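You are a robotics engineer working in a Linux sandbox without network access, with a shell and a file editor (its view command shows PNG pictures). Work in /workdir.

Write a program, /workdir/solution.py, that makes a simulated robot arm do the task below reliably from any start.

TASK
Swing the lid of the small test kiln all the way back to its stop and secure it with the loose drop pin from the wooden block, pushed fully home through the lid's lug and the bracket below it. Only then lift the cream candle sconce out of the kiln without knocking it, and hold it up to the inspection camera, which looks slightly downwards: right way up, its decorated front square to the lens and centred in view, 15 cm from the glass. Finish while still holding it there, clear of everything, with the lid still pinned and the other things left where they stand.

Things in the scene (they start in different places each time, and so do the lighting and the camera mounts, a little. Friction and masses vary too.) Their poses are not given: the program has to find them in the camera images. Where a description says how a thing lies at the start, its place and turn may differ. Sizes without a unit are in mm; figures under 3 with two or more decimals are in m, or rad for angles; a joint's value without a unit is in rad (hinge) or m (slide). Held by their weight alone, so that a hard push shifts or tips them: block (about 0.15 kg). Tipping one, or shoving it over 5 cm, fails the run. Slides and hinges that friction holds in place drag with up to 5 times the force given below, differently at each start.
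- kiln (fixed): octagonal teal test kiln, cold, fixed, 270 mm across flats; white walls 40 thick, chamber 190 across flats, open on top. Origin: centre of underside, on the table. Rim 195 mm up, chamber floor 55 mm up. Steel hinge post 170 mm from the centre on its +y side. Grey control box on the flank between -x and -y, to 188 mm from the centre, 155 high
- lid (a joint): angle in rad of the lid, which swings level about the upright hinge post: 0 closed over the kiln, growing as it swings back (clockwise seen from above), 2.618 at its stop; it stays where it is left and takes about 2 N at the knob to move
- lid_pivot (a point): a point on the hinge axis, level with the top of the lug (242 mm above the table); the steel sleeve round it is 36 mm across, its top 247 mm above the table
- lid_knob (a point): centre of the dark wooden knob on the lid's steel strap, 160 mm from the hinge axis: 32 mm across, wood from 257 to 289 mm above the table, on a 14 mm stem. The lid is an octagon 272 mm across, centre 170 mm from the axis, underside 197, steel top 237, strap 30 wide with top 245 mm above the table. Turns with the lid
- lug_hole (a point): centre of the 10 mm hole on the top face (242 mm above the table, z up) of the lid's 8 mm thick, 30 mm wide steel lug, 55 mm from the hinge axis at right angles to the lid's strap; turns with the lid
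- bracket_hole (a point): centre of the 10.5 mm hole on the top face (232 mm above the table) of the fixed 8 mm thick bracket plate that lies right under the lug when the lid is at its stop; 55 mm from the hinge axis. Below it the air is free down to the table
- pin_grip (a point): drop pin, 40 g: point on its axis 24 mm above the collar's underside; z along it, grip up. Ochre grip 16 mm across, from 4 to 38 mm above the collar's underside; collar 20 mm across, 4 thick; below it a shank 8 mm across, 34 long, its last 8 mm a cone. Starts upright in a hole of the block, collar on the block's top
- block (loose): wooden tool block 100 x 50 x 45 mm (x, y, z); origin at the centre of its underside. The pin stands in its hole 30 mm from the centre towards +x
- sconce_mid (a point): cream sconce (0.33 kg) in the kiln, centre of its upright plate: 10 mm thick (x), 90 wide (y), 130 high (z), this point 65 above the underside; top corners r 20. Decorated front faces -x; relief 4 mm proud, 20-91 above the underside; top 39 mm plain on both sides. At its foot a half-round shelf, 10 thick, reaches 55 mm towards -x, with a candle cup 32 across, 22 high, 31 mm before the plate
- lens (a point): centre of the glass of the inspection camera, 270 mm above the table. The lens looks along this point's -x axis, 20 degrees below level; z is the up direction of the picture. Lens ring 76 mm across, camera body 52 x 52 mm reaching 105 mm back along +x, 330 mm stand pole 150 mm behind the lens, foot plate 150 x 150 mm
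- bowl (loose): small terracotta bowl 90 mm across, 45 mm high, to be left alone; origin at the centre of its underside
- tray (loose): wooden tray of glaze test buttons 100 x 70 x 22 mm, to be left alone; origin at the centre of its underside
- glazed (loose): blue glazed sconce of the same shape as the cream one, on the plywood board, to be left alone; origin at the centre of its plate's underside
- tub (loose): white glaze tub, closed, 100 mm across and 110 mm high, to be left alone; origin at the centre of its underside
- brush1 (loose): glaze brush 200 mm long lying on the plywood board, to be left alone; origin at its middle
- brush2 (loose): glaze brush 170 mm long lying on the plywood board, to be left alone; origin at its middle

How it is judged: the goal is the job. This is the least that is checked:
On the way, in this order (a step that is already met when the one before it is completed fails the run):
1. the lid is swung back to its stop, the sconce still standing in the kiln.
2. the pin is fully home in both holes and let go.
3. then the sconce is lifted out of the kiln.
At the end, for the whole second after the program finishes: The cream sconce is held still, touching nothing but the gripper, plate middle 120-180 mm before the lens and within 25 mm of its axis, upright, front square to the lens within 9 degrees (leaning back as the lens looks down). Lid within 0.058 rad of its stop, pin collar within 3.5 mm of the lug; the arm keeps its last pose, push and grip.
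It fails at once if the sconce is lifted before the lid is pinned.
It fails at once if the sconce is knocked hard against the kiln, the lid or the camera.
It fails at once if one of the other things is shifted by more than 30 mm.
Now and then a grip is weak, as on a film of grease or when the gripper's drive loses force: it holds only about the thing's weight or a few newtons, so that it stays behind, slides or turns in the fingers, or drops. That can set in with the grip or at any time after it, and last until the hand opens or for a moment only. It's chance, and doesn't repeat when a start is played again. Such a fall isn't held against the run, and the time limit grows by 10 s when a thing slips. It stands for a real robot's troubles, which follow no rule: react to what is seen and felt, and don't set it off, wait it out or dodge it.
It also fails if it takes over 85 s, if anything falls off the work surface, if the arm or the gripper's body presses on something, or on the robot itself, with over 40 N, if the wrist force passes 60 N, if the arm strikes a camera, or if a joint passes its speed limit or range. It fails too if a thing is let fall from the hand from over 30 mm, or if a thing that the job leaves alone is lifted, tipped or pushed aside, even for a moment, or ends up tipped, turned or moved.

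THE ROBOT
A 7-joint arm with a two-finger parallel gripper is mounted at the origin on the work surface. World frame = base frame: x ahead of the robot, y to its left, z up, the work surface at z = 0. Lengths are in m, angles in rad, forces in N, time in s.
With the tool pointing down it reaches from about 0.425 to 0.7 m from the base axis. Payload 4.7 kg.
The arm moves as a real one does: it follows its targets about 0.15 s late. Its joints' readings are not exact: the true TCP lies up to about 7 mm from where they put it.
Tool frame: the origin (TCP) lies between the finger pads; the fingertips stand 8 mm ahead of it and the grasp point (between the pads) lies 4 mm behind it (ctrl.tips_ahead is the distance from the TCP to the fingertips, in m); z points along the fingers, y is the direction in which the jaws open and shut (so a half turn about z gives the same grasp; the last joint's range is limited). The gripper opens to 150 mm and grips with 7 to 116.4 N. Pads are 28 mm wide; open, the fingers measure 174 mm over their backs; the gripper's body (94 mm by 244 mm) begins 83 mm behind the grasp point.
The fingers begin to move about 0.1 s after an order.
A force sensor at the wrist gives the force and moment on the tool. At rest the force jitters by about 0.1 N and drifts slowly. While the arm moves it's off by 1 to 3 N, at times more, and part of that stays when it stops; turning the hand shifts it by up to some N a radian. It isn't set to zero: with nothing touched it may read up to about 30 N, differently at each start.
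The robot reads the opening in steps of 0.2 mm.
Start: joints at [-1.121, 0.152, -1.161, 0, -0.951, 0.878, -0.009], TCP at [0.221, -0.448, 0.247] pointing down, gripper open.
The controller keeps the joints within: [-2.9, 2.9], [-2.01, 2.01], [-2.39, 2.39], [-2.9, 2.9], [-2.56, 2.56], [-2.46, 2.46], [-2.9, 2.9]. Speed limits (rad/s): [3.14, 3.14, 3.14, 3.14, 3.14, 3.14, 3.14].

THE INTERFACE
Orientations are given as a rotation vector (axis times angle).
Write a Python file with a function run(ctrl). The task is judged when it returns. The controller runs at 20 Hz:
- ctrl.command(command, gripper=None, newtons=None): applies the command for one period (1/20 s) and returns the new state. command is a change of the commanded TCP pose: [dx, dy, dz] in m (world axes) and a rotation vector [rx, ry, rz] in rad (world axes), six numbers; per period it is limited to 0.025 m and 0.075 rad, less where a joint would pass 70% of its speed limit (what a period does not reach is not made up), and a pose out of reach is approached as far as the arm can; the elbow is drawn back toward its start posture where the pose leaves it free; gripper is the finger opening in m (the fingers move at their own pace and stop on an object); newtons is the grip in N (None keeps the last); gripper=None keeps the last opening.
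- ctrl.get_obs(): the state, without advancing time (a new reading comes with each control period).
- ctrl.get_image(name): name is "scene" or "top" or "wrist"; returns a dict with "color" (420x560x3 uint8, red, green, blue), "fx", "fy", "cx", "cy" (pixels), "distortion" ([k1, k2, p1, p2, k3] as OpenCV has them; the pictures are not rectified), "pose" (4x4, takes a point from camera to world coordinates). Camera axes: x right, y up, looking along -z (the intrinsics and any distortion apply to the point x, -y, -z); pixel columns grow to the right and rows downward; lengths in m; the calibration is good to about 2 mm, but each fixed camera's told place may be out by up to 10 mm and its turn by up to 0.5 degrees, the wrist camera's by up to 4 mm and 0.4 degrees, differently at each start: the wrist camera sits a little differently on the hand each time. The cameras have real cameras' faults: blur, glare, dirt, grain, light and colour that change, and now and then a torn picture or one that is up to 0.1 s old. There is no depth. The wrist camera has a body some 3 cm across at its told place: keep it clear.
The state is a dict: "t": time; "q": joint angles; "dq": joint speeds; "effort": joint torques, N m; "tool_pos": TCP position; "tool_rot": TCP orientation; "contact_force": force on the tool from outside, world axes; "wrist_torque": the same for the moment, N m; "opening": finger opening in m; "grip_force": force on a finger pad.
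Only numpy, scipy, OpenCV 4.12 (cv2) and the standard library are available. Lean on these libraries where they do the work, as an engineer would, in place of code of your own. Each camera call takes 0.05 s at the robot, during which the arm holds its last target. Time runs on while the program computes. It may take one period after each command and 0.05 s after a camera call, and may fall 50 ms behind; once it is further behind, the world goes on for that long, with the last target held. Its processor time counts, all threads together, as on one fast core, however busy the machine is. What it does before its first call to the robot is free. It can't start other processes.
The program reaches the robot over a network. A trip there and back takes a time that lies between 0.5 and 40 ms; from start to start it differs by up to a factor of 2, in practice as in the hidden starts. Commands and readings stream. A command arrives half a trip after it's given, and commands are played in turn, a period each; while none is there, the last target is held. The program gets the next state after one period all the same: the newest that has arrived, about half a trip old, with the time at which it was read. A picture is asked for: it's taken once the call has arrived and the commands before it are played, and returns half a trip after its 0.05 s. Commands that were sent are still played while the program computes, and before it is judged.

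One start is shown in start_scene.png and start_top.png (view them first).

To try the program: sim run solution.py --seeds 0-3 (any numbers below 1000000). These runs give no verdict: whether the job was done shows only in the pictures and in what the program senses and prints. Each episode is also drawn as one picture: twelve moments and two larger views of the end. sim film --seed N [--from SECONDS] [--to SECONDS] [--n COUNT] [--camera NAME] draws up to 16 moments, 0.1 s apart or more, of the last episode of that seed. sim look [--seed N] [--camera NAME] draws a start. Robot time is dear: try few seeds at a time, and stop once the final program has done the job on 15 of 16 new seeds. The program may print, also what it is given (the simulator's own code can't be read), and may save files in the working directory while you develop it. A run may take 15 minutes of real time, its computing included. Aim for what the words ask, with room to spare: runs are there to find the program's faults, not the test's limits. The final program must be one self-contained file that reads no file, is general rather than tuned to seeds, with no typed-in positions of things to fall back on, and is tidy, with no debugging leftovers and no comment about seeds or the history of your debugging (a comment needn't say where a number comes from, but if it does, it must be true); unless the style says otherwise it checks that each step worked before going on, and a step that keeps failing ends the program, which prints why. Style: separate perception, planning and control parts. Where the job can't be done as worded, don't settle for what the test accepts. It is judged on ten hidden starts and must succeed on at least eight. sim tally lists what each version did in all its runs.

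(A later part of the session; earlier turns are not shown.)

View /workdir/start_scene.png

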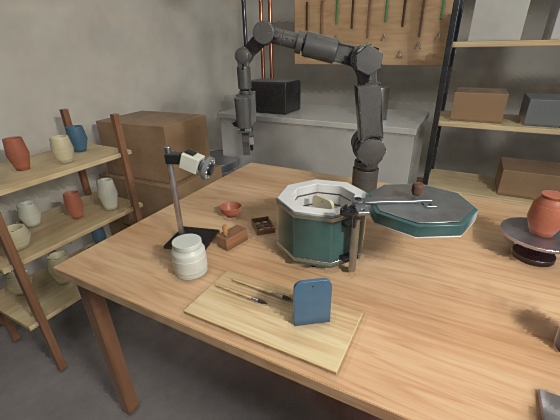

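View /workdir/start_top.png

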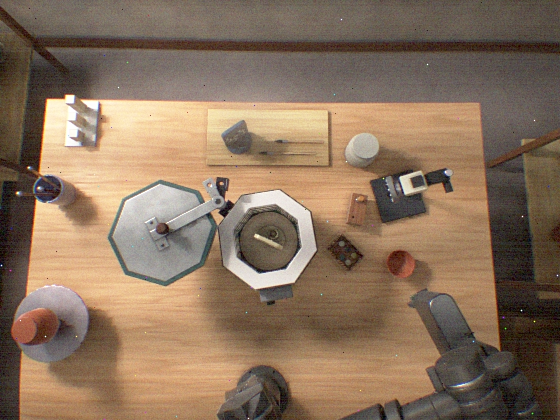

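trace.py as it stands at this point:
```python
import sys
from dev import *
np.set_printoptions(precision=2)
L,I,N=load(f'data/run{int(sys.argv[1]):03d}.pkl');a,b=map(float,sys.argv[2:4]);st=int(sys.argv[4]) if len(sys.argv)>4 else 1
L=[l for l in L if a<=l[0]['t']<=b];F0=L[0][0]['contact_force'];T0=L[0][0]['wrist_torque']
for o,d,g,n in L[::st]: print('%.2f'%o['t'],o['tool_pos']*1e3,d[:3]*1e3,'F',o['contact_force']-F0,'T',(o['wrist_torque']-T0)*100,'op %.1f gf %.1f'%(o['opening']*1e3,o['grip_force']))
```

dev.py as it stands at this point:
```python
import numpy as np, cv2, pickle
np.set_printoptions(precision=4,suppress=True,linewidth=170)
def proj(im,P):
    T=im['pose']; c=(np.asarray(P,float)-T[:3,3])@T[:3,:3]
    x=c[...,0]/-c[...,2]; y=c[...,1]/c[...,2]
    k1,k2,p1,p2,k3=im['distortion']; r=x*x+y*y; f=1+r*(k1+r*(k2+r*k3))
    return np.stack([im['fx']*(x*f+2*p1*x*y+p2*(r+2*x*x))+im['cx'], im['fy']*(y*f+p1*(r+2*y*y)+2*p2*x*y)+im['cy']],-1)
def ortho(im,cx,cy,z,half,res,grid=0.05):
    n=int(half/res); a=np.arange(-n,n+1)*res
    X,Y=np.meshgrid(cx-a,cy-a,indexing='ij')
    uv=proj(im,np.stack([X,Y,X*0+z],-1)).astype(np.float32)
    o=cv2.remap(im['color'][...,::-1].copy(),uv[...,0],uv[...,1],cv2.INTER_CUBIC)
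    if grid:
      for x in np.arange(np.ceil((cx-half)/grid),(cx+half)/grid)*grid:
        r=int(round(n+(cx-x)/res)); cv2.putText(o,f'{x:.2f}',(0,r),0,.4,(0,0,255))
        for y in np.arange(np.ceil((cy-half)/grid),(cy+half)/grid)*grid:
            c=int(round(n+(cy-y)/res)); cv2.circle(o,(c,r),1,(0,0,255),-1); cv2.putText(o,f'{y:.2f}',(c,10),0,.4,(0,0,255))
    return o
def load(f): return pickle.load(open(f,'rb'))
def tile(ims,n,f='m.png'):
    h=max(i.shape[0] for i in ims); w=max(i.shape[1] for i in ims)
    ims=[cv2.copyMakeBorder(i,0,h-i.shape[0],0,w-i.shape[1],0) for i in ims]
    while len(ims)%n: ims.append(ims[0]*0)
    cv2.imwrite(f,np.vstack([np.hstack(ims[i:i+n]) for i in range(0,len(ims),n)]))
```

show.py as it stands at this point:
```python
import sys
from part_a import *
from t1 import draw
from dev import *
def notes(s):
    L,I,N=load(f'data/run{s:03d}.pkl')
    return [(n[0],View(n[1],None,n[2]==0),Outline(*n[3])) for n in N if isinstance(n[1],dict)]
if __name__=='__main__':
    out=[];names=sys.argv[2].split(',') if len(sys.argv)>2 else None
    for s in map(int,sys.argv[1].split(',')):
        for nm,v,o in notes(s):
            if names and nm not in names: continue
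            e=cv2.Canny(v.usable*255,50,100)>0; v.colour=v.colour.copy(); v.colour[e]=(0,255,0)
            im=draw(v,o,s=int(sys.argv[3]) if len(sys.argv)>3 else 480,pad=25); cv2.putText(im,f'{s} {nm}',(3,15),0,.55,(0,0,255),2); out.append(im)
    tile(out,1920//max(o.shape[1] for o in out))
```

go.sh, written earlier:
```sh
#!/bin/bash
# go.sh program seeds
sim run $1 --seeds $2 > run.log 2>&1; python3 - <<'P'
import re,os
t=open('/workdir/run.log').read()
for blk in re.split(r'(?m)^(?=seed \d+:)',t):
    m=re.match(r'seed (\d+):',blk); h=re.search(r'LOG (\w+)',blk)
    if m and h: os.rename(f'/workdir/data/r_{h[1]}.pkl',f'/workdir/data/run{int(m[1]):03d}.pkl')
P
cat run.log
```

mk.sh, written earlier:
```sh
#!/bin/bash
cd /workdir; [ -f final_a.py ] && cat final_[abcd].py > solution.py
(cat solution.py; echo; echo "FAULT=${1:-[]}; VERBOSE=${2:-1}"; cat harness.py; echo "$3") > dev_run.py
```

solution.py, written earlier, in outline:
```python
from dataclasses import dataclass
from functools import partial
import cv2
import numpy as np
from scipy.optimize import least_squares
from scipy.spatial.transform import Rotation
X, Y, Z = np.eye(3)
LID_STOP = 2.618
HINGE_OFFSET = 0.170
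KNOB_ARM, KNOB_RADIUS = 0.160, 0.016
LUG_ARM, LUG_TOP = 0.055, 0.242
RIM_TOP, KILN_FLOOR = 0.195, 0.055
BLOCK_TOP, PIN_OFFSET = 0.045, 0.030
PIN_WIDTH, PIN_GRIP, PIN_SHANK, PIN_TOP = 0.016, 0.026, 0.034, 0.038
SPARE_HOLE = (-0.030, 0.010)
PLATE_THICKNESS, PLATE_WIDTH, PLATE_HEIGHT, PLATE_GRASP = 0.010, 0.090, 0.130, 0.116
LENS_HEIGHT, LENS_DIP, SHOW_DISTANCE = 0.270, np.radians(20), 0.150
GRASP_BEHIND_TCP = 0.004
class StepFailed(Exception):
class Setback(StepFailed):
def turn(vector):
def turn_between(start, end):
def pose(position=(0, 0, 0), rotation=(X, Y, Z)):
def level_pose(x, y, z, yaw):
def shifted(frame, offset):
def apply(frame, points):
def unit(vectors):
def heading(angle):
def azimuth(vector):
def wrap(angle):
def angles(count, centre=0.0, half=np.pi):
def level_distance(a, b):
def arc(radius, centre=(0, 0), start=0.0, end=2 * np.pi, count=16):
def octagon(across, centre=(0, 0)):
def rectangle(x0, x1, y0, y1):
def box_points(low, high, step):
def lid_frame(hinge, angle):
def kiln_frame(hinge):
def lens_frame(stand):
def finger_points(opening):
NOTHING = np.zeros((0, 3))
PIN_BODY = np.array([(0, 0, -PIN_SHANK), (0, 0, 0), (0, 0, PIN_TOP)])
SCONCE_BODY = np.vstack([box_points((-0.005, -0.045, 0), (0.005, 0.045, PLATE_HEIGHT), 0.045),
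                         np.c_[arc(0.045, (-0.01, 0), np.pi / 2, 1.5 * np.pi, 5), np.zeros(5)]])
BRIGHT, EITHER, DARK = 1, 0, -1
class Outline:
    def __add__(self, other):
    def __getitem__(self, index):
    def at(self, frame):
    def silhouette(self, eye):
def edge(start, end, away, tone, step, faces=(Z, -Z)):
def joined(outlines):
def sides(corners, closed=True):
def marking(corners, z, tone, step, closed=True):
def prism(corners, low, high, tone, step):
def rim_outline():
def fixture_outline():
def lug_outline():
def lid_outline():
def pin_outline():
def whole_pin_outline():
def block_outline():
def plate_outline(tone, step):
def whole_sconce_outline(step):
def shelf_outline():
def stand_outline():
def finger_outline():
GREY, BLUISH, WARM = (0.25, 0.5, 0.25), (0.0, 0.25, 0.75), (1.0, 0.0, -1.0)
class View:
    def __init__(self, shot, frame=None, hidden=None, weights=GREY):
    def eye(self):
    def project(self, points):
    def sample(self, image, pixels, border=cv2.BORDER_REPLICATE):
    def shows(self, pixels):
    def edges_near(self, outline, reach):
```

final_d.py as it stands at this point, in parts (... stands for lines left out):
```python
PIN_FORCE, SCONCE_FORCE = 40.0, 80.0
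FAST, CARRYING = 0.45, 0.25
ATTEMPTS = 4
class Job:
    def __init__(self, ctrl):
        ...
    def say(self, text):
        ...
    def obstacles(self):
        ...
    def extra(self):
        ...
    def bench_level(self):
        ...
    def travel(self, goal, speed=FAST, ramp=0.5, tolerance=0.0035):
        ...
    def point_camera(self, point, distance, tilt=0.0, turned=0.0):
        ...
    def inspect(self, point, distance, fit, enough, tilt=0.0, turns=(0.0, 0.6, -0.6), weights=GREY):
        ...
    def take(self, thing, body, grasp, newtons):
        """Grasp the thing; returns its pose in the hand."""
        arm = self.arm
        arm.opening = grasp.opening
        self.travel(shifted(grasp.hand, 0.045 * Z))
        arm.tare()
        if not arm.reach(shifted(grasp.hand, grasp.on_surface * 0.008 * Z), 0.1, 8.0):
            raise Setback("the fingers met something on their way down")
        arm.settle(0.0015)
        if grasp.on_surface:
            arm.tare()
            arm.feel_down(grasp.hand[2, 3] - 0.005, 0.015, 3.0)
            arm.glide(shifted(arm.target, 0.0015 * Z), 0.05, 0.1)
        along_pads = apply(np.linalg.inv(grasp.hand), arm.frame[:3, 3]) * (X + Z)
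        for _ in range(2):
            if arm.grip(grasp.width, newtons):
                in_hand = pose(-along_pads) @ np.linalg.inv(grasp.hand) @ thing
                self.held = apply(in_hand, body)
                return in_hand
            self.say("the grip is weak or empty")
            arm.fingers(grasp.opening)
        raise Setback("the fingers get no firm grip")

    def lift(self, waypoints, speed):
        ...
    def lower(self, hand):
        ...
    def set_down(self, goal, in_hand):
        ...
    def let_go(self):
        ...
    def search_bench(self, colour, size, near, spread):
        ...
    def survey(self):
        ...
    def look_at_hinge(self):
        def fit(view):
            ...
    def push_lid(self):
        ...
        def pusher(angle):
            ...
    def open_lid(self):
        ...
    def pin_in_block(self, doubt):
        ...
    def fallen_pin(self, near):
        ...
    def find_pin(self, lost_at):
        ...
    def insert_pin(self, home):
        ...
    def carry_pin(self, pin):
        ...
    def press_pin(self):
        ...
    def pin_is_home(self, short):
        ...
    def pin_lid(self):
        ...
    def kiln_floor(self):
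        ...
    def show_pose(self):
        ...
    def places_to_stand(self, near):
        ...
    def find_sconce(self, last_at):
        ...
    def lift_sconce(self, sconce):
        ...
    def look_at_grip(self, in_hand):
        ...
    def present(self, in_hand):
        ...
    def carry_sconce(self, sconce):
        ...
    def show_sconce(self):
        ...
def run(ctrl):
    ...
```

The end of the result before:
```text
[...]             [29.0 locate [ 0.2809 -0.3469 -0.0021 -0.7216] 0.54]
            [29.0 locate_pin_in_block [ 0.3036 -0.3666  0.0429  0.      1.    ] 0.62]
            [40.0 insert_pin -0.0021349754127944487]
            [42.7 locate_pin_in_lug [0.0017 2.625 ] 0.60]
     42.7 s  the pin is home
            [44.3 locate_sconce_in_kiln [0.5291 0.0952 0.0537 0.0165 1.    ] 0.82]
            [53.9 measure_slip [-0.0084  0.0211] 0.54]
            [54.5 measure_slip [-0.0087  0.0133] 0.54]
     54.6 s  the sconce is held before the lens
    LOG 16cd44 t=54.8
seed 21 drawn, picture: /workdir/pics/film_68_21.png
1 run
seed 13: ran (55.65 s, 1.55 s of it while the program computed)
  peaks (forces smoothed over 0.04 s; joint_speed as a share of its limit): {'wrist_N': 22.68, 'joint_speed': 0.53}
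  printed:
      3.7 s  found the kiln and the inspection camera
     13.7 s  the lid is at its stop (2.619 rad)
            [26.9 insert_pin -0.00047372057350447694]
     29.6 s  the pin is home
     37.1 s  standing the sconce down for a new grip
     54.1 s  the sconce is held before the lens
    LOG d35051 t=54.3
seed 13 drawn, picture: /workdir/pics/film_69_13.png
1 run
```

```bash
cd /workdir && python3 trace.py 21 18.2 20.2; echo; python3 trace.py 21 24.0 27.0
```

```text
18.22 [ 305.3  -369.55   86.8 ] [ 0.    0.   -4.19] F [0. 0. 0.] T [0. 0. 0.] op 44.0 gf 0.0
18.27 [ 305.2  -369.17   81.48] [ 0.    0.   -3.13] F [ 0.07 -0.32  0.16] T [ 0.77 -2.07 -0.09] op 44.0 gf 0.0
18.32 [ 305.15 -368.55   76.44] [ 0.    0.   -1.88] F [ 0.15 -0.25 -1.16] T [ 2.91 -3.5   0.66] op 44.0 gf 0.0
18.37 [ 304.81 -368.11   72.1 ] [ 0.    0.   -0.81] F [-0.1  -0.74 -0.81] T [-0.22  0.75 -0.82] op 44.0 gf 0.0
18.42 [ 304.63 -367.79   68.84] [ 0.    0.   -0.18] F [-0.4   0.02 -0.84] T [ 1.86 -0.99 -0.44] op 44.0 gf 0.0
18.47 [ 304.57 -367.71   66.77] [ 0.  0. -0.] F [ 0.31 -0.44 -0.41] T [0.31 0.03 0.34] op 44.0 gf 0.0
18.52 [ 304.64 -367.78   65.68] [ 0.  0. -0.] F [ 0.49 -0.73 -0.48] T [ 1.24 -0.39  0.83] op 44.0 gf 0.0
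18.57 [ 304.73 -367.91   65.21] [0. 0. 0.] F [ 0.59 -0.81 -0.34] T [ 1.21 -0.36  0.58] op 44.0 gf 0.0
18.62 [ 304.82 -368.01   65.03] [0. 0. 0.] F [ 0.27 -0.53  0.21] T [-0.46 -1.25  0.52] op 44.0 gf 0.0
18.67 [ 304.83 -368.03   64.94] [0. 0. 0.] F [ 0.59 -0.4   0.07] T [-1.08  0.1   1.08] op 44.0 gf 0.0
18.72 [ 304.8  -367.99   64.86] [0. 0. 0.] F [ 0.71 -0.51  0.07] T [-0.76 -1.18  1.19] op 44.0 gf 0.0
18.77 [ 304.77 -367.95   64.8 ] [0. 0. 0.] F [ 0.6  -0.62  0.11] T [-0.33 -0.26  0.87] op 44.0 gf 0.0
18.82 [ 304.74 -367.91   64.74] [0. 0. 0.] F [ 0.77 -0.49  0.35] T [-0.69 -1.2   1.16] op 44.0 gf 0.0
18.87 [ 304.71 -367.88   64.7 ] [0. 0. 0.] F [ 0.47 -0.52  0.1 ] T [-1.68  0.04  0.46] op 41.5 gf 0.0
18.92 [ 304.69 -367.85   64.65] [0. 0. 0.] F [ 0.24 -0.48  0.29] T [-1.27 -0.49  0.46] op 33.5 gf 0.0
18.97 [ 304.67 -367.83   64.62] [0. 0. 0.] F [ 0.69 -0.16  0.13] T [-1.75 -0.82  0.25] op 23.7 gf 0.0
19.02 [ 304.66 -367.82   64.6 ] [0. 0. 0.] F [ 0.71 -0.49 -0.14] T [ 0.59 -2.05  0.61] op 15.1 gf 40.1
19.07 [ 304.66 -367.82   64.6 ] [0. 0. 0.] F [ 0.41 -0.44  0.47] T [-0.28 -2.51  1.11] op 15.1 gf 40.0
19.12 [ 304.67 -367.82   64.6 ] [0. 0. 0.] F [ 0.75 -0.37  0.46] T [-0.5  -1.16  0.82] op 15.1 gf 40.0
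19.17 [ 304.67 -367.82   64.59] [-0.    0.    0.03] F [ 0.56 -0.39  0.53] T [-0.19 -1.74  1.62] op 15.1 gf 40.0
19.22 [ 304.65 -367.82   64.58] [0.   0.   0.14] F [ 0.53 -0.53  0.27] T [-3.95  0.74  0.69] op 15.3 gf 29.9
19.27 [ 304.64 -367.82   64.57] [ 0.49 -0.4  -0.56] F [ 0.45 -0.93  0.3 ] T [-3.48  1.05 -0.45] op 15.8 gf 5.2
19.32 [ 304.64 -367.8    64.56] [0. 0. 0.] F [ 0.54 -0.57  0.26] T [-1.91  0.09  0.51] op 15.8 gf 1.5
19.37 [ 304.67 -367.84   64.38] [0. 0. 0.] F [ 0.76 -0.82  0.81] T [-6.24 -2.25  1.05] op 15.8 gf 1.2
19.42 [ 304.44 -367.57   63.92] [-0.04  0.03  0.  ] F [ 0.52 -0.16  0.05] T [-2.25  1.67  0.87] op 15.8 gf 1.2
19.47 [ 304.45 -367.57   63.78] [-0.12  0.1   0.  ] F [ 1.   -0.47  0.35] T [-2.23  0.9   0.88] op 15.8 gf 1.2
19.52 [ 304.61 -367.74   63.8 ] [-0.16  0.13  0.  ] F [ 0.99 -0.17  0.21] T [-0.56  0.17  2.16] op 15.8 gf 1.2
19.57 [ 304.66 -367.82   63.86] [-0.12  0.1   0.  ] F [ 0.73 -0.15  0.28] T [-0.28 -0.85  0.98] op 15.8 gf 1.2
19.62 [ 304.67 -367.83   63.85] [-0.04  0.03  0.  ] F [ 0.76 -0.49  0.49] T [ 0.96 -0.64  1.53] op 15.8 gf 1.2
19.67 [ 304.79 -367.97   63.85] [ 0.    0.   -1.25] F [ 0.62 -0.61  0.29] T [0.61 0.32 0.12] op 15.8 gf 1.2
19.72 [ 304.87 -368.07   63.89] [ 0.    0.   -1.25] F [ 0.77 -0.21  0.93] T [1.32 1.71 1.97] op 15.8 gf 1.2
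19.77 [ 304.91 -368.12   63.62] [ 0.    0.   -1.25] F [ 1.11 -0.48  1.04] T [-5.   -3.4   1.29] op 15.8 gf 1.2
19.82 [ 304.81 -368.     62.89] [ 0.    0.   -1.25] F [ 0.94 -0.38  0.56] T [-1.11  0.73  0.83] op 15.8 gf 1.2
19.87 [ 304.82 -368.02   61.93] [ 0.    0.   -1.25] F [ 1.36 -1.01  0.31] T [-1.75 -1.71  1.27] op 15.8 gf 1.2
19.92 [ 304.76 -367.94   60.7 ] [0. 0. 0.] F [ 1.   -0.55  0.05] T [-0.31 -0.73  1.45] op 15.8 gf 1.2
19.97 [ 304.64 -367.79   59.43] [0. 0. 0.] F [ 1.18 -0.88  0.18] T [-1.56 -2.07  0.6 ] op 15.8 gf 1.2
20.02 [ 304.45 -367.57   58.51] [0. 0. 0.] F [ 0.44 -0.6   0.17] T [ 0.51  0.32 -0.06] op 18.4 gf 0.0
20.07 [ 304.43 -367.53   58.1 ] [0. 0. 0.] F [ 0.36 -0.47  0.09] T [ 1.07 -1.63  0.59] op 26.4 gf 0.0
20.12 [ 304.54 -367.68   58.01] [0. 0. 0.] F [ 0.61 -0.61 -0.19] T [-0.61 -1.36  0.3 ] op 36.0 gf 0.0
20.17 [ 304.62 -367.77   57.99] [0. 0. 0.] F [ 0.14 -0.49  0.05] T [-1.53 -2.63 -0.84] op 41.1 gf 0.0

24.00 [ 305.79 -368.8    81.46] [ 0.    0.   -3.13] F [0. 0. 0.] T [0. 0. 0.] op 44.0 gf 0.0
24.05 [ 305.45 -368.41   76.43] [ 0.    0.   -1.88] F [-0.29 -0.15 -0.88] T [1.3  1.02 1.59] op 44.0 gf 0.0
24.10 [ 305.12 -367.98   72.1 ] [ 0.    0.   -0.81] F [-0.5   0.3  -0.87] T [1.07 1.66 1.23] op 44.0 gf 0.0
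24.15 [ 304.88 -367.71   68.84] [ 0.    0.   -0.18] F [-0.42  0.24 -1.04] T [1.98 3.06 2.72] op 44.0 gf 0.0
24.20 [ 304.82 -367.63   66.76] [ 0.  0. -0.] F [-0.22  0.16 -1.01] T [1.45 2.4  2.22] op 44.0 gf 0.0
24.25 [ 304.87 -367.7    65.67] [0. 0. 0.] F [ 0.12  0.13 -0.98] T [1.24 2.11 2.51] op 44.0 gf 0.0
24.30 [ 304.99 -367.84   65.21] [0. 0. 0.] F [-0.28  0.26 -0.5 ] T [0.91 1.21 2.07] op 44.0 gf 0.0
24.35 [ 305.06 -367.94   65.03] [0. 0. 0.] F [-0.12  0.37 -0.62] T [0.48 0.24 1.64] op 44.0 gf 0.0
24.40 [ 305.08 -367.95   64.94] [0. 0. 0.] F [-0.42  0.1  -0.47] T [0.02 0.28 1.35] op 44.0 gf 0.0
24.45 [ 305.05 -367.92   64.86] [0. 0. 0.] F [-0.18  0.18 -0.67] T [0.31 0.68 1.2 ] op 44.0 gf 0.0
24.50 [ 305.02 -367.87   64.79] [0. 0. 0.] F [-0.15  0.45 -0.67] T [0.51 1.5  1.59] op 44.0 gf 0.0
24.55 [ 304.99 -367.84   64.74] [0. 0. 0.] F [-0.28  0.2  -0.55] T [0.43 0.89 1.6 ] op 44.0 gf 0.0
24.60 [ 304.96 -367.81   64.7 ] [0. 0. 0.] F [-0.35  0.12 -0.45] T [-0.33  0.07  1.28] op 46.6 gf 0.0
24.65 [ 304.94 -367.79   64.66] [0. 0. 0.] F [-0.31 -0.02 -0.42] T [0.57 0.6  1.19] op 50.1 gf 0.0
24.70 [ 304.93 -367.77   64.62] [0. 0. 0.] F [-0.12  0.25 -0.31] T [1.31 1.04 1.51] op 51.3 gf 0.0
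24.75 [ 304.92 -367.75   64.59] [0. 0. 0.] F [-0.45  0.09 -0.73] T [1.17 0.72 0.75] op 51.9 gf 0.0
24.80 [ 304.91 -367.74   64.57] [0. 0. 0.] F [-0.25  0.17 -0.59] T [0.9  0.76 1.28] op 52.1 gf 0.0
24.85 [ 304.9  -367.74   64.55] [0. 0. 0.] F [-0.19  0.14 -0.64] T [1.09 0.48 0.5 ] op 52.1 gf 0.0
24.90 [ 304.9  -367.73   64.54] [0. 0. 0.] F [-0.11  0.32 -0.41] T [0.52 0.66 1.75] op 52.1 gf 0.0
24.95 [ 304.9  -367.73   64.53] [0. 0. 0.] F [-0.46  0.14 -0.34] T [0.55 1.3  0.28] op 49.5 gf 0.0
25.00 [ 304.9  -367.73   64.53] [0. 0. 0.] F [-0.19  0.33 -0.33] T [-0.19  0.47  1.07] op 45.5 gf 0.0
25.05 [ 304.9  -367.73   64.52] [0. 0. 0.] F [-0.13  0.41 -0.82] T [0.57 0.23 1.06] op 44.6 gf 0.0
25.10 [ 304.9  -367.74   64.52] [0. 0. 0.] F [-0.1  -0.05 -0.43] T [0.4  1.47 1.36] op 44.2 gf 0.0
25.15 [ 304.91 -367.74   64.51] [0. 0. 0.] F [-0.19  0.11 -0.49] T [-0.05  1.2   0.63] op 44.0 gf 0.0
25.20 [ 304.91 -367.74   64.51] [0. 0. 0.] F [-0.08  0.12 -0.61] T [-0.1   0.29  1.36] op 44.0 gf 0.0
25.25 [ 304.91 -367.75   64.51] [0. 0. 0.] F [-0.38  0.1  -0.65] T [0.19 1.12 0.79] op 44.0 gf 0.0
25.30 [ 304.91 -367.75   64.5 ] [0. 0. 0.] F [-0.39 -0.04 -0.36] T [0.26 0.72 1.54] op 44.0 gf 0.0
25.35 [ 304.92 -367.76   64.51] [0. 0. 0.] F [-0.44  0.32 -0.8 ] T [0.23 0.72 2.21] op 44.0 gf 0.0
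25.40 [ 304.92 -367.76   64.5 ] [0. 0. 0.] F [-0.07  0.21 -0.44] T [0.77 0.15 0.7 ] op 41.5 gf 0.0
25.45 [ 304.92 -367.76   64.5 ] [0. 0. 0.] F [-0.34  0.25 -0.58] T [0.72 0.98 1.71] op 33.5 gf 0.0
25.50 [ 304.93 -367.76   64.5 ] [0. 0. 0.] F [-0.12  0.1  -0.44] T [0.03 0.28 1.16] op 23.7 gf 0.0
25.55 [ 304.93 -367.77   64.5 ] [0. 0. 0.] F [-0.16  0.09 -0.89] T [1.55 0.15 1.62] op 15.1 gf 40.1
25.60 [ 304.93 -367.77   64.5 ] [0. 0. 0.] F [-0.32  0.05 -0.72] T [0.27 0.56 1.41] op 15.1 gf 40.0
25.65 [ 304.93 -367.77   64.5 ] [0. 0. 0.] F [-0.18 -0.06 -0.6 ] T [0.25 0.86 1.7 ] op 15.1 gf 40.0
25.70 [ 304.93 -367.77   64.5 ] [ 0.   -0.    0.03] F [-0.27  0.05 -0.62] T [ 0.68 -0.46  1.34] op 15.1 gf 40.0
25.75 [ 304.93 -367.77   64.5 ] [0.   0.   0.14] F [-0.34  0.03 -0.56] T [ 1.07 -0.43  1.13] op 15.1 gf 40.0
25.80 [ 304.93 -367.77   64.5 ] [0.   0.   0.36] F [-0.13 -0.   -0.63] T [ 1.07 -0.92  1.29] op 15.1 gf 40.0
25.85 [ 304.93 -367.77   64.5 ] [0.   0.   0.71] F [-0.27  0.17 -0.63] T [ 1.45 -0.59  1.07] op 15.1 gf 40.0
25.90 [ 304.93 -367.77   64.5 ] [0.   0.   1.17] F [-0.11  0.14 -0.75] T [ 1.1  -0.37  1.96] op 15.1 gf 40.0
25.95 [ 304.93 -367.77   64.5 ] [0.  0.  1.7] F [-0.33  0.22 -0.7 ] T [ 1.65 -0.6   1.91] op 15.1 gf 40.0
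26.00 [ 304.93 -367.77   64.5 ] [0.  0.  2.2] F [-0.54  0.18 -0.63] T [ 0.85 -0.14  0.99] op 15.1 gf 40.0
26.05 [ 304.64 -367.42   64.49] [0.   0.   2.58] F [-0.11 -0.12  0.51] T [-6.3  -6.39  1.23] op 15.1 gf 40.0
26.10 [ 304.02 -366.67   64.42] [0.   0.   2.76] F [ 0.54 -0.57  0.22] T [-13.67  -6.07   1.02] op 15.7 gf 9.3
26.15 [ 302.88 -365.26   64.96] [ -0.43   0.66 -12.21] F [-0.69  0.3  -1.58] T [0.73 5.77 0.62] op 15.8 gf 3.5
26.20 [ 302.66 -365.01   66.85] [0. 0. 0.] F [-2.4   1.7   1.42] T [14.62 17.65  1.83] op 15.8 gf 3.1
26.25 [ 303.59 -366.11   66.99] [0. 0. 0.] F [ 1.61 -2.14  0.97] T [-21.73 -22.11   2.05] op 15.8 gf 3.0
26.30 [ 302.39 -364.66   66.09] [ 0.04 -0.05  0.  ] F [-3.11  3.06 -0.75] T [30.26 26.82  0.52] op 15.8 gf 3.0
26.35 [ 303.43 -365.91   66.53] [ 0.11 -0.16  0.  ] F [ 0.05 -0.49 -0.24] T [-7.99 -5.79  0.95] op 15.8 gf 3.0
26.40 [ 304.13 -366.82   66.72] [ 0.14 -0.22  0.  ] F [-0.2  -0.49  0.46] T [-4.54  2.51  0.69] op 15.8 gf 3.0
26.45 [ 304.32 -367.04   66.43] [ 0.11 -0.16  0.  ] F [-0.58 -0.02 -0.25] T [4.69 7.71 1.31] op 15.8 gf 3.0
26.50 [ 304.8  -367.63   66.55] [ 0.04 -0.05  0.  ] F [-0.47  0.2  -0.61] T [2.27 6.48 0.76] op 15.8 gf 3.0
26.55 [ 305.45 -368.44   66.75] [ 0.    0.   -1.25] F [-0.04 -0.   -0.08] T [-2.17  5.64  0.7 ] op 15.8 gf 3.0
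26.60 [ 305.78 -368.85   66.73] [ 0.    0.   -1.25] F [-0.56  0.36  0.31] T [ 1.65 11.04  1.6 ] op 15.8 gf 3.0
26.65 [ 306.13 -369.3    66.26] [ 0.    0.   -1.25] F [-0.03 -0.13  0.6 ] T [-4.96  3.41 -0.04] op 15.8 gf 3.0
26.70 [ 306.24 -369.41   65.83] [ 0.    0.   -1.25] F [-2.21  1.95  8.8 ] T [23.35 19.28  1.9 ] op 15.1 gf 40.0
26.75 [ 306.4  -369.6    65.71] [ 1.78 -2.09  6.41] F [-3.26  4.06 17.79] T [49.07 31.61  3.52] op 15.1 gf 40.0
26.80 [ 306.61 -369.81   65.72] [0. 0. 0.] F [-3.4   4.65 20.27] T [56.73 37.62  3.16] op 15.1 gf 40.0
26.85 [ 306.55 -369.75   65.7 ] [0. 0. 0.] F [-3.78  5.42 20.43] T [55.92 43.72  3.  ] op 15.1 gf 40.0
26.90 [ 306.6  -369.81   65.72] [0. 0. 0.] F [-3.74  5.07 19.99] T [53.32 39.32  3.13] op 15.1 gf 40.0
26.95 [ 306.56 -369.77   65.7 ] [0. 0. 0.] F [-4.01  5.12 20.19] T [57.25 41.24  3.3 ] op 15.1 gf 40.0
27.00 [ 306.83 -370.12   65.02] [0. 0. 0.] F [ 1.1  -2.3   1.85] T [-27.77 -14.64   1.39] op 17.7 gf 0.0
```

```bash
cd /workdir && sim tally | tail -14; python3 - <<'E'
from dev import *
for s in range(24):
    L,I,N=load(f'data/run{s:03d}.pkl')
    k=[i for i,l in enumerate(L) if l[3]==40 and l[0]['grip_force']>38]
    if not k: continue
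    P=np.array([l[0]['tool_pos'] for l in L[k[0]:k[0]+60]]); P-=P[0]; P=P[:np.argmax(P[:,2]>.03) or 60]
    r=L[k[0]][0]['tool_pos']; print(s,np.hypot(*r[:2]).round(2),'max lateral %.1f'%(np.hypot(P[:,0],P[:,1]).max()*1e3),'at z %.1f'%(P[np.argmax(np.hypot(P[:,0],P[:,1])),2]*1e3))
E
```

```text
versions 1-7: 57 runs
version 8, dev_run.py: 1 runs, on seeds 22; peak wrist force 18 N, highest fall 0 mm, largest shift of a thing to be left alone 1 mm
version 9, dev_run.py: 1 runs, on seeds 4; peak wrist force 17 N, highest fall 0 mm, largest shift of a thing to be left alone 3 mm
version 10, dev_run.py: 1 runs, on seeds 12; peak wrist force 24 N, highest fall 0 mm, largest shift of a thing to be left alone 2 mm
version 11, dev_run.py: 1 runs, on seeds 10; peak wrist force 18 N, highest fall 130 mm, largest shift of a thing to be left alone 1 mm
version 12, dev_run.py: 1 runs, on seeds 16; peak wrist force 17 N, highest fall 78 mm, largest shift of a thing to be left alone 5 mm
version 13, dev_run.py: 1 runs, on seeds 21; peak wrist force 22 N, highest fall 36 mm, largest shift of a thing to be left alone 3 mm
version 14, dev_run.py: 1 runs, on seeds 0; peak wrist force 24 N, highest fall 27 mm, largest shift of a thing to be left alone 2 mm
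version 15, dev_run.py: 1 runs, on seeds 21; peak wrist force 22 N, highest fall 66 mm, largest shift of a thing to be left alone 2 mm
version 16, dev_run.py: 1 runs, on seeds 0; peak wrist force 24 N, highest fall 201 mm, largest shift of a thing to be left alone 4 mm
version 17, dev_run.py: 1 runs, on seeds 21; peak wrist force 22 N, highest fall 80 mm, largest shift of a thing to be left alone 2 mm
version 18, dev_run.py: 1 runs, on seeds 21; peak wrist force 24 N, highest fall 0 mm, largest shift of a thing to be left alone 2 mm
version 19, dev_run.py: 1 runs, on seeds 13; peak wrist force 23 N, highest fall 0 mm, largest shift of a thing to be left alone 2 mm
The program as it stands hasn't run.
0 0.51 max lateral 4.6 at z 2.4
1 0.68 max lateral 1.8 at z 4.1
2 0.72 max lateral 2.4 at z 5.7
3 0.57 max lateral 1.8 at z 4.1
4 0.59 max lateral 2.8 at z 7.8
5 0.68 max lateral 4.3 at z 2.5
6 0.48 max lateral 4.2 at z 5.4
7 0.68 max lateral 5.7 at z 2.9
8 0.61 max lateral 2.0 at z 9.2
9 0.46 max lateral 1.5 at z 4.2
10 0.64 max lateral 1.8 at z 4.2
11 0.67 max lateral 1.0 at z 1.4
12 0.51 max lateral 4.1 at z 2.1
13 0.56 max lateral 1.9 at z 4.8
14 0.53 max lateral 1.7 at z 4.6
15 0.7 max lateral 4.9 at z 4.9
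16 0.71 max lateral 2.7 at z 4.4
17 0.58 max lateral 2.5 at z 4.6
18 0.66 max lateral 2.1 at z 7.7
19 0.58 max lateral 4.3 at z 4.0
20 0.58 max lateral 4.4 at z 3.6
21 0.48 max lateral 5.1 at z -1.2
22 0.67 max lateral 1.5 at z 4.7
23 0.69 max lateral 2.0 at z 5.3
```

```bash
cd /workdir && (cat solution.py; cat <<'E'

def run(ctrl):
    np.set_printoptions(precision=1,suppress=True,linewidth=170)
    arm=Arm(ctrl); arm.opening=.044
    for p in ((.33,-.36,.16),):
        g=hand_pose(p,azimuth(p))
        for dip,slow in ((0,0),(.003,0),(.005,0),(.008,0),(0,.02),(0,.01),(0,.006)):
            arm.glide(shifted(g,.045*Z),.3,.5); arm.settle(.0035); t=arm.state['t']
            arm.reach(shifted(g,-dip*Z),.1,30)
            if dip: arm.reach(g,.03,30)
            arm.settle(.0015); e=(arm.frame-g)[:3,3]; arm.wait(.5); p0=arm.frame[:3,3]; P=[]
            fr=list(trajectory([g,shifted(g,.005*Z)],slow,.1)) if slow else []
            fr+=list(trajectory([fr[-1] if fr else g,shifted(g,.04*Z)],.08,.6))
            for f in fr+[fr[-1]]*4: arm.step(f); P.append(arm.frame[:3,3]-p0)
            P=np.array(P)*1e3; print(dip,slow,'err',e*1e3,'lat %.1f'%np.hypot(P[:,0],P[:,1]).max(),'time %.1f'%(arm.state['t']-t))
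E
) > p_lift.py; sim run p_lift.py --seeds 21,7 2>&1 | grep -v drawn
```

```text
seed 21: ran (31.56 s)
  peaks (forces smoothed over 0.04 s; joint_speed as a share of its limit): {'wrist_N': 5.4, 'joint_speed': 0.18}
  printed:
    0 0 err [ 0.3 -0.6  0. ] lat 3.6 time 2.9
    0.003 0 err [ 0.5 -0.3 -1.2] lat 0.5 time 3.8
    0.005 0 err [ 0.4 -0.2 -1.4] lat 0.6 time 3.9
    0.008 0 err [ 0.5 -0.2 -1.2] lat 0.4 time 4.1
    0 0.02 err [ 0.6 -0.3  0.2] lat 1.6 time 3.2
    0 0.01 err [ 0.5 -0.4  0.1] lat 1.6 time 3.4
    0 0.006 err [ 0.5 -0.4  0.1] lat 1.5 time 3.8
seed 7: ran (31.46 s)
  peaks (forces smoothed over 0.04 s; joint_speed as a share of its limit): {'wrist_N': 5.4, 'joint_speed': 0.18}
  printed:
    0 0 err [ 0.3 -0.6  0. ] lat 3.6 time 2.9
    0.003 0 err [ 0.5 -0.2 -1.4] lat 0.5 time 3.8
    0.005 0 err [ 0.4 -0.2 -1.4] lat 0.6 time 3.8
    0.008 0 err [ 0.4 -0.2 -1.4] lat 0.4 time 4.0
    0 0.02 err [ 0.6 -0.3  0.1] lat 1.6 time 3.2
    0 0.01 err [ 0.5 -0.4  0.1] lat 1.6 time 3.4
    0 0.006 err [ 0.6 -0.3  0.1] lat 1.5 time 3.8
2 run
```

```bash
cd /workdir && python3 - <<'E'
d=open('final_d.py').read()
def rep(s,a,c):
    assert s.count(a)==1,a
    return s.replace(a,c)
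d=rep(d,'''        if not arm.reach(shifted(grasp.hand, grasp.on_surface * 0.008 * Z), 0.1, 8.0):
            raise Setback("the fingers met something on their way down")
        arm.settle(0.0015)
        if grasp.on_surface:
            arm.tare()
            arm.feel_down(grasp.hand[2, 3] - 0.005, 0.015, 3.0)
            arm.glide(shifted(arm.target, 0.0015 * Z), 0.05, 0.1)
''','''        if not arm.reach(shifted(grasp.hand, (0.008 if grasp.on_surface else -0.003) * Z), 0.1, 8.0):
            raise Setback("the fingers met something on their way down")
        if grasp.on_surface:
            arm.settle(0.0015)
            arm.tare()
            arm.feel_down(grasp.hand[2, 3] - 0.005, 0.015, 3.0)
            arm.glide(shifted(arm.target, 0.0015 * Z), 0.05, 0.1)
        else:
            # The hand swerves as the joints reverse, so it ends its approach upwards, with the fingers still open.
            arm.reach(grasp.hand, 0.03, 8.0)
            arm.settle(0.002)
''')
open('final_d.py','w').write(d)
E
./mk.sh "[]" 1 "
_tk=Job.take
def _take(s,thing,body,grasp,n):
    if n==80.0:
        off=grasp.hand@pose(-0.011*Z,turn(0.16*Y))
        return _tk(s,off@np.linalg.inv(grasp.hand)@thing,body,Grasp(off,grasp.width,0),n)
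    return _tk(s,thing,body,grasp,n)
Job.take=_take"; ./go.sh dev_run.py 7;  ./mk.sh "[(40.0,2.1,'drop')]" 1; ./go.sh dev_run.py 14; sim tally | tail -3
```

```text
seed 7: ran (47.48 s, 1.82 s of it while the program computed)
  peaks (forces smoothed over 0.04 s; joint_speed as a share of its limit): {'wrist_N': 19.13, 'joint_speed': 0.47}
  printed:
            [3.6 locate [ 0.5185 -0.3802 -0.0026 -1.7248] 0.57]
      3.6 s  found the kiln and the inspection camera
            [6.1 locate_kiln [ 0.6048  0.2175 -0.0002 -0.5978  2.1864] 0.68]
            [13.1 locate_kiln [ 0.605   0.2173 -0.0017 -0.5962  2.6182] 0.66]
     13.1 s  the lid is at its stop (2.618 rad)
            [15.3 locate [ 0.5985 -0.2821 -0.0021  0.6131] 0.50]
            [15.3 locate_pin_in_block [ 0.6231 -0.2647  0.0429  0.      1.    ] 0.61]
            [26.7 insert_pin -0.00026368767231660373]
            [29.4 locate_pin_in_lug [0.0021 2.625 ] 0.56]
     29.4 s  the pin is home
            [30.9 locate_sconce_in_kiln [ 0.5223  0.0753  0.0523 -1.8808  1.    ] 0.61]
            [43.0 measure_slip [ 0.0111 -0.1512] 0.54]
            [43.6 measure_slip [ 0.0109 -0.1523] 0.52]
     43.6 s  the sconce has slid 11 mm and turned -9 degrees
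            [45.2 measure_slip [ 0.0008 -0.009 ] 0.59]
            [45.8 measure_slip [ 0.0009 -0.0017] 0.59]
     46.0 s  the sconce is held before the lens
    LOG c39e23 t=46.1
seed 7 drawn, picture: /workdir/pics/film_72_7.png
1 run
seed 14: ran (62.97 s, 1.76 s of it while the program computed)
  peaks (forces smoothed over 0.04 s; joint_speed as a share of its limit): {'wrist_N': 22.71, 'joint_speed': 0.73}
  printed:
            [3.8 locate [ 0.5926 -0.4021 -0.004  -1.5251] 0.38]
      3.8 s  found the kiln and the inspection camera
            [6.6 locate_kiln [ 0.5514  0.2743 -0.0017 -0.4227  1.9976] 0.69]
            [14.0 locate_kiln [ 0.551   0.2741 -0.0021 -0.4196  2.6167] 0.65]
     14.0 s  the lid is at its stop (2.617 rad)
            [16.6 locate [ 0.3563 -0.3566 -0.0029 -0.604 ] 0.66]
            [16.6 locate_pin_in_block [ 0.3811 -0.3736  0.0421  0.      1.    ] 0.72]
    INJECT 40.0 2.1 drop 22.4917 [ 0.3809 -0.3729  0.1471]
     23.2 s  pin: it slipped out of the fingers
            [26.1 search_bench [ 0.386 -0.24   0.01 ]]
            [28.1 locate_lying [ 0.3988 -0.2233  0.0063 -2.2791 -0.0617] 0.75]
            [44.9 insert_pin -0.00030541181751825297]
            [48.7 locate_pin_in_lug [0.0006 2.6218] 0.59]
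     48.7 s  the pin is home
            [50.3 locate_sconce_in_kiln [0.5117 0.1037 0.054  0.0342 1.    ] 0.83]
            [60.7 measure_slip [-0.0038 -0.0007] 0.74]
            [61.2 measure_slip [-0.0038  0.0094] 0.76]
     61.4 s  the sconce is held before the lens
    LOG 6ee318 t=61.6
seed 14 drawn, picture: /workdir/pics/film_73_14.png
1 run
version 21, dev_run.py: 1 runs, on seeds 7; peak wrist force 19 N, highest fall 0 mm, largest shift of a thing to be left alone 0 mm
version 22, dev_run.py: 1 runs, on seeds 14; peak wrist force 23 N, highest fall 75 mm, largest shift of a thing to be left alone 0 mm
The program as it stands hasn't run.
```

```bash
cd /workdir && ./mk.sh "[(80.0,4.1,'drop')]" 1; ./go.sh dev_run.py 15; python3 show.py 14,15 locate,lying 480
```

View /workdir/m.png

```text
seed 15: ran (56.55 s, 1.52 s of it while the program computed)
  peaks (forces smoothed over 0.04 s; joint_speed as a share of its limit): {'wrist_N': 17.82, 'joint_speed': 0.49}
  printed:
            [3.8 locate [ 0.5278 -0.4836  0.0039 -1.5716] 0.30]
            [5.5 locate [ 0.5284 -0.4842  0.0006 -1.5336] 0.53]
      5.5 s  found the kiln and the inspection camera
            [8.5 locate_kiln [ 0.5823  0.2919 -0.0009 -0.65    1.9953] 0.65]
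            [16.2 locate_kiln [ 0.5822  0.2918 -0.0014 -0.6489  2.6161] 0.62]
     16.2 s  the lid is at its stop (2.616 rad)
            [18.7 locate [ 0.6166 -0.2845 -0.0005  0.2291] 0.65]
            [18.7 locate_pin_in_block [ 0.6459 -0.2776  0.0445  0.      1.    ] 0.72]
            [30.1 insert_pin 0.0012797877455912876]
            [32.9 locate_pin_in_lug [-0.0021  2.621 ] 0.57]
     32.9 s  the pin is home
            [34.5 locate_sconce_in_kiln [0.4905 0.1496 0.0545 0.5967 1.    ] 0.85]
     40.3 s  sconce: the grip weakened or the thing caught while lifting
            [43.3 locate_sconce_in_kiln [0.4898 0.1489 0.0544 0.5966 1.    ] 0.87]
    INJECT 80.0 4.1 drop 47.525 [0.4903 0.1488 0.1649]
     47.9 s  the grip is weak or empty
            [54.4 measure_slip [-0.0054  0.0059] 0.54]
            [55.0 measure_slip [-0.0057  0.0044] 0.56]
     55.0 s  the sconce is held before the lens
    LOG 16e29c t=55.2
seed 15 drawn, picture: /workdir/pics/film_74_15.png
1 run
```

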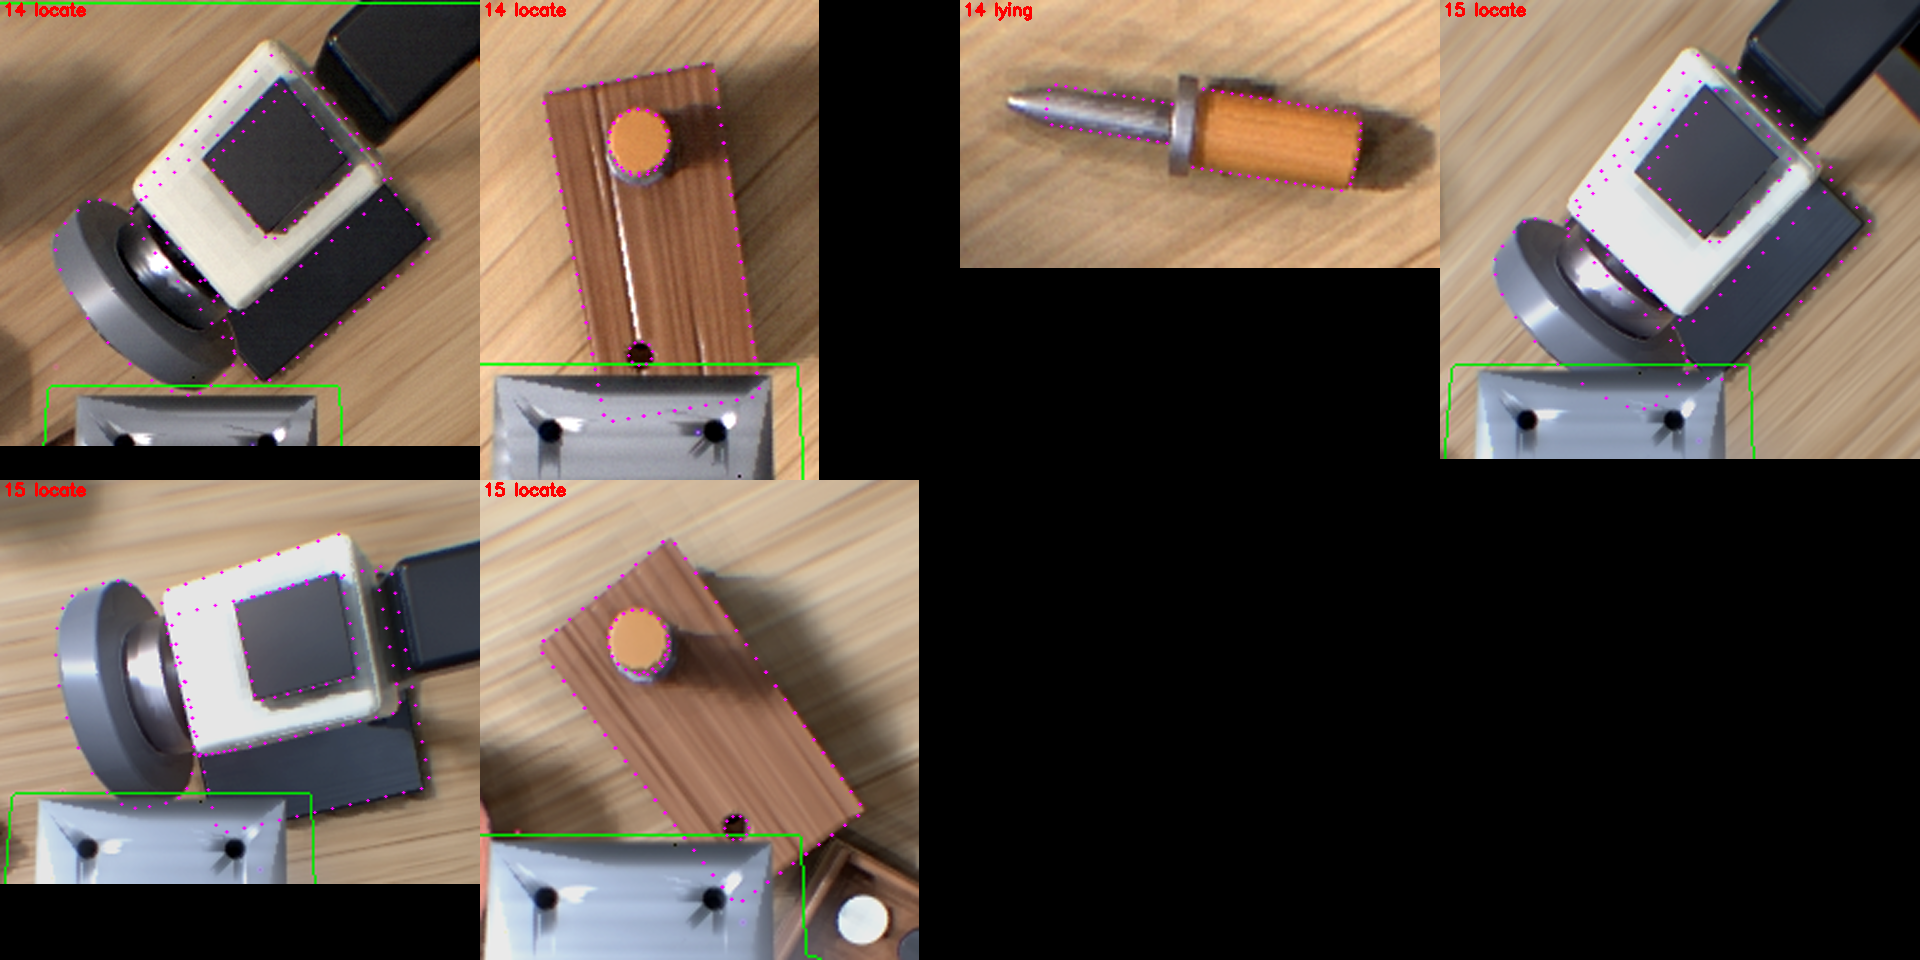

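```bash
cd /workdir && cat > t10.py <<'E'
from solution import *
from dev import *
import time
top=load('data/top.pkl')
def ls(view,stand):
    fits=[]
    for guess in search(view,STAND,stand[:3],0.03,angles(7,stand[3],0.09),0.003):
        for dy in (-0.04,0,0.04):
            fits.append(refine([view],level_model(STAND),guess+(0,0,0,dy),(0.005,0.005,0.004,0.1),(9,6,4,3,2,2)))
    return best_of(fits)
for s in range(24):
    L,I,N=load(f'data/run{s:03d}.pkl'); n=[n for n in N if n[0] in('stand','locate')][0]
    if not isinstance(n[1],dict): continue
    v=View(n[1],None,n[2]==0); T=[i for k,o,i in I if k=='top']
    st,_=find_stand(View(dict(T[0],color=np.uint8(np.median([t['color'] for t in T[:3]],0)))))
    a=locate(v,STAND,st,.03,.08,.003,.004); t=time.time(); b=ls(v,st); print(s,'%.2f %.2f'%(a[1],b[1]),b[0]-a[0],'top yaw d %.3f z %.4f'%(b[0][3]-st[3],b[0][2]),'%.2fs'%(time.time()-t))
E
python3 t10.py
```

```text
0 0.61 0.61 [-0. -0. -0.  0.] top yaw d 0.005 z -0.0015 0.09s
1 0.53 0.53 [-0.0001  0.     -0.0001  0.0022] top yaw d -0.009 z -0.0022 0.09s
2 0.60 0.60 [ 0.  0. -0. -0.] top yaw d 0.002 z -0.0027 0.08s
3 0.68 0.68 [ 0.     -0.     -0.     -0.0005] top yaw d -0.010 z -0.0022 0.08s
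4 0.64 0.64 [-0.  0. -0.  0.] top yaw d -0.007 z -0.0010 0.08s
5 0.66 0.66 [-0.      0.      0.     -0.0001] top yaw d -0.012 z -0.0019 0.08s
6 0.60 0.60 [ 0.     -0.     -0.0001 -0.0005] top yaw d -0.026 z -0.0020 0.08s
7 0.57 0.57 [ 0.     -0.     -0.     -0.0004] top yaw d -0.025 z -0.0026 0.08s
8 0.61 0.62 [ 0.     -0.      0.     -0.0006] top yaw d -0.011 z -0.0026 0.08s
9 0.64 0.64 [ 0.     -0.     -0.     -0.0002] top yaw d -0.001 z -0.0013 0.08s
10 0.62 0.62 [ 0. -0. -0. -0.] top yaw d 0.010 z -0.0018 0.09s
11 0.58 0.58 [ 0.      0.      0.     -0.0004] top yaw d 0.001 z -0.0014 0.09s
12 0.39 0.61 [-0.0029  0.0007  0.0012 -0.0049] top yaw d 0.008 z -0.0016 0.08s
13 0.63 0.63 [-0.      0.      0.      0.0001] top yaw d -0.007 z -0.0010 0.08s
14 0.38 0.56 [0.0001 0.0006 0.0034 0.034 ] top yaw d -0.015 z -0.0006 0.09s
15 0.30 0.51 [ 0.0018  0.0007 -0.0042  0.0256] top yaw d 0.001 z -0.0004 0.09s
16 0.52 0.52 [ 0.     -0.     -0.0001 -0.    ] top yaw d 0.023 z 0.0001 0.08s
17 0.62 0.62 [ 0.     -0.     -0.     -0.0002] top yaw d -0.009 z -0.0036 0.08s
18 0.54 0.54 [ 0.      0.      0.     -0.0001] top yaw d -0.009 z -0.0013 0.08s
19 0.69 0.69 [ 0.     -0.     -0.     -0.0003] top yaw d -0.020 z -0.0014 0.08s
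20 0.68 0.68 [ 0.     -0.     -0.     -0.0004] top yaw d -0.004 z -0.0020 0.07s
21 0.53 0.53 [ 0.     -0.0002 -0.0008  0.0015] top yaw d -0.011 z -0.0035 0.07s
22 0.67 0.67 [ 0. -0. -0.  0.] top yaw d -0.008 z -0.0026 0.08s
23 0.58 0.59 [ 0.     -0.     -0.     -0.0002] top yaw d -0.004 z -0.0011 0.09s
```

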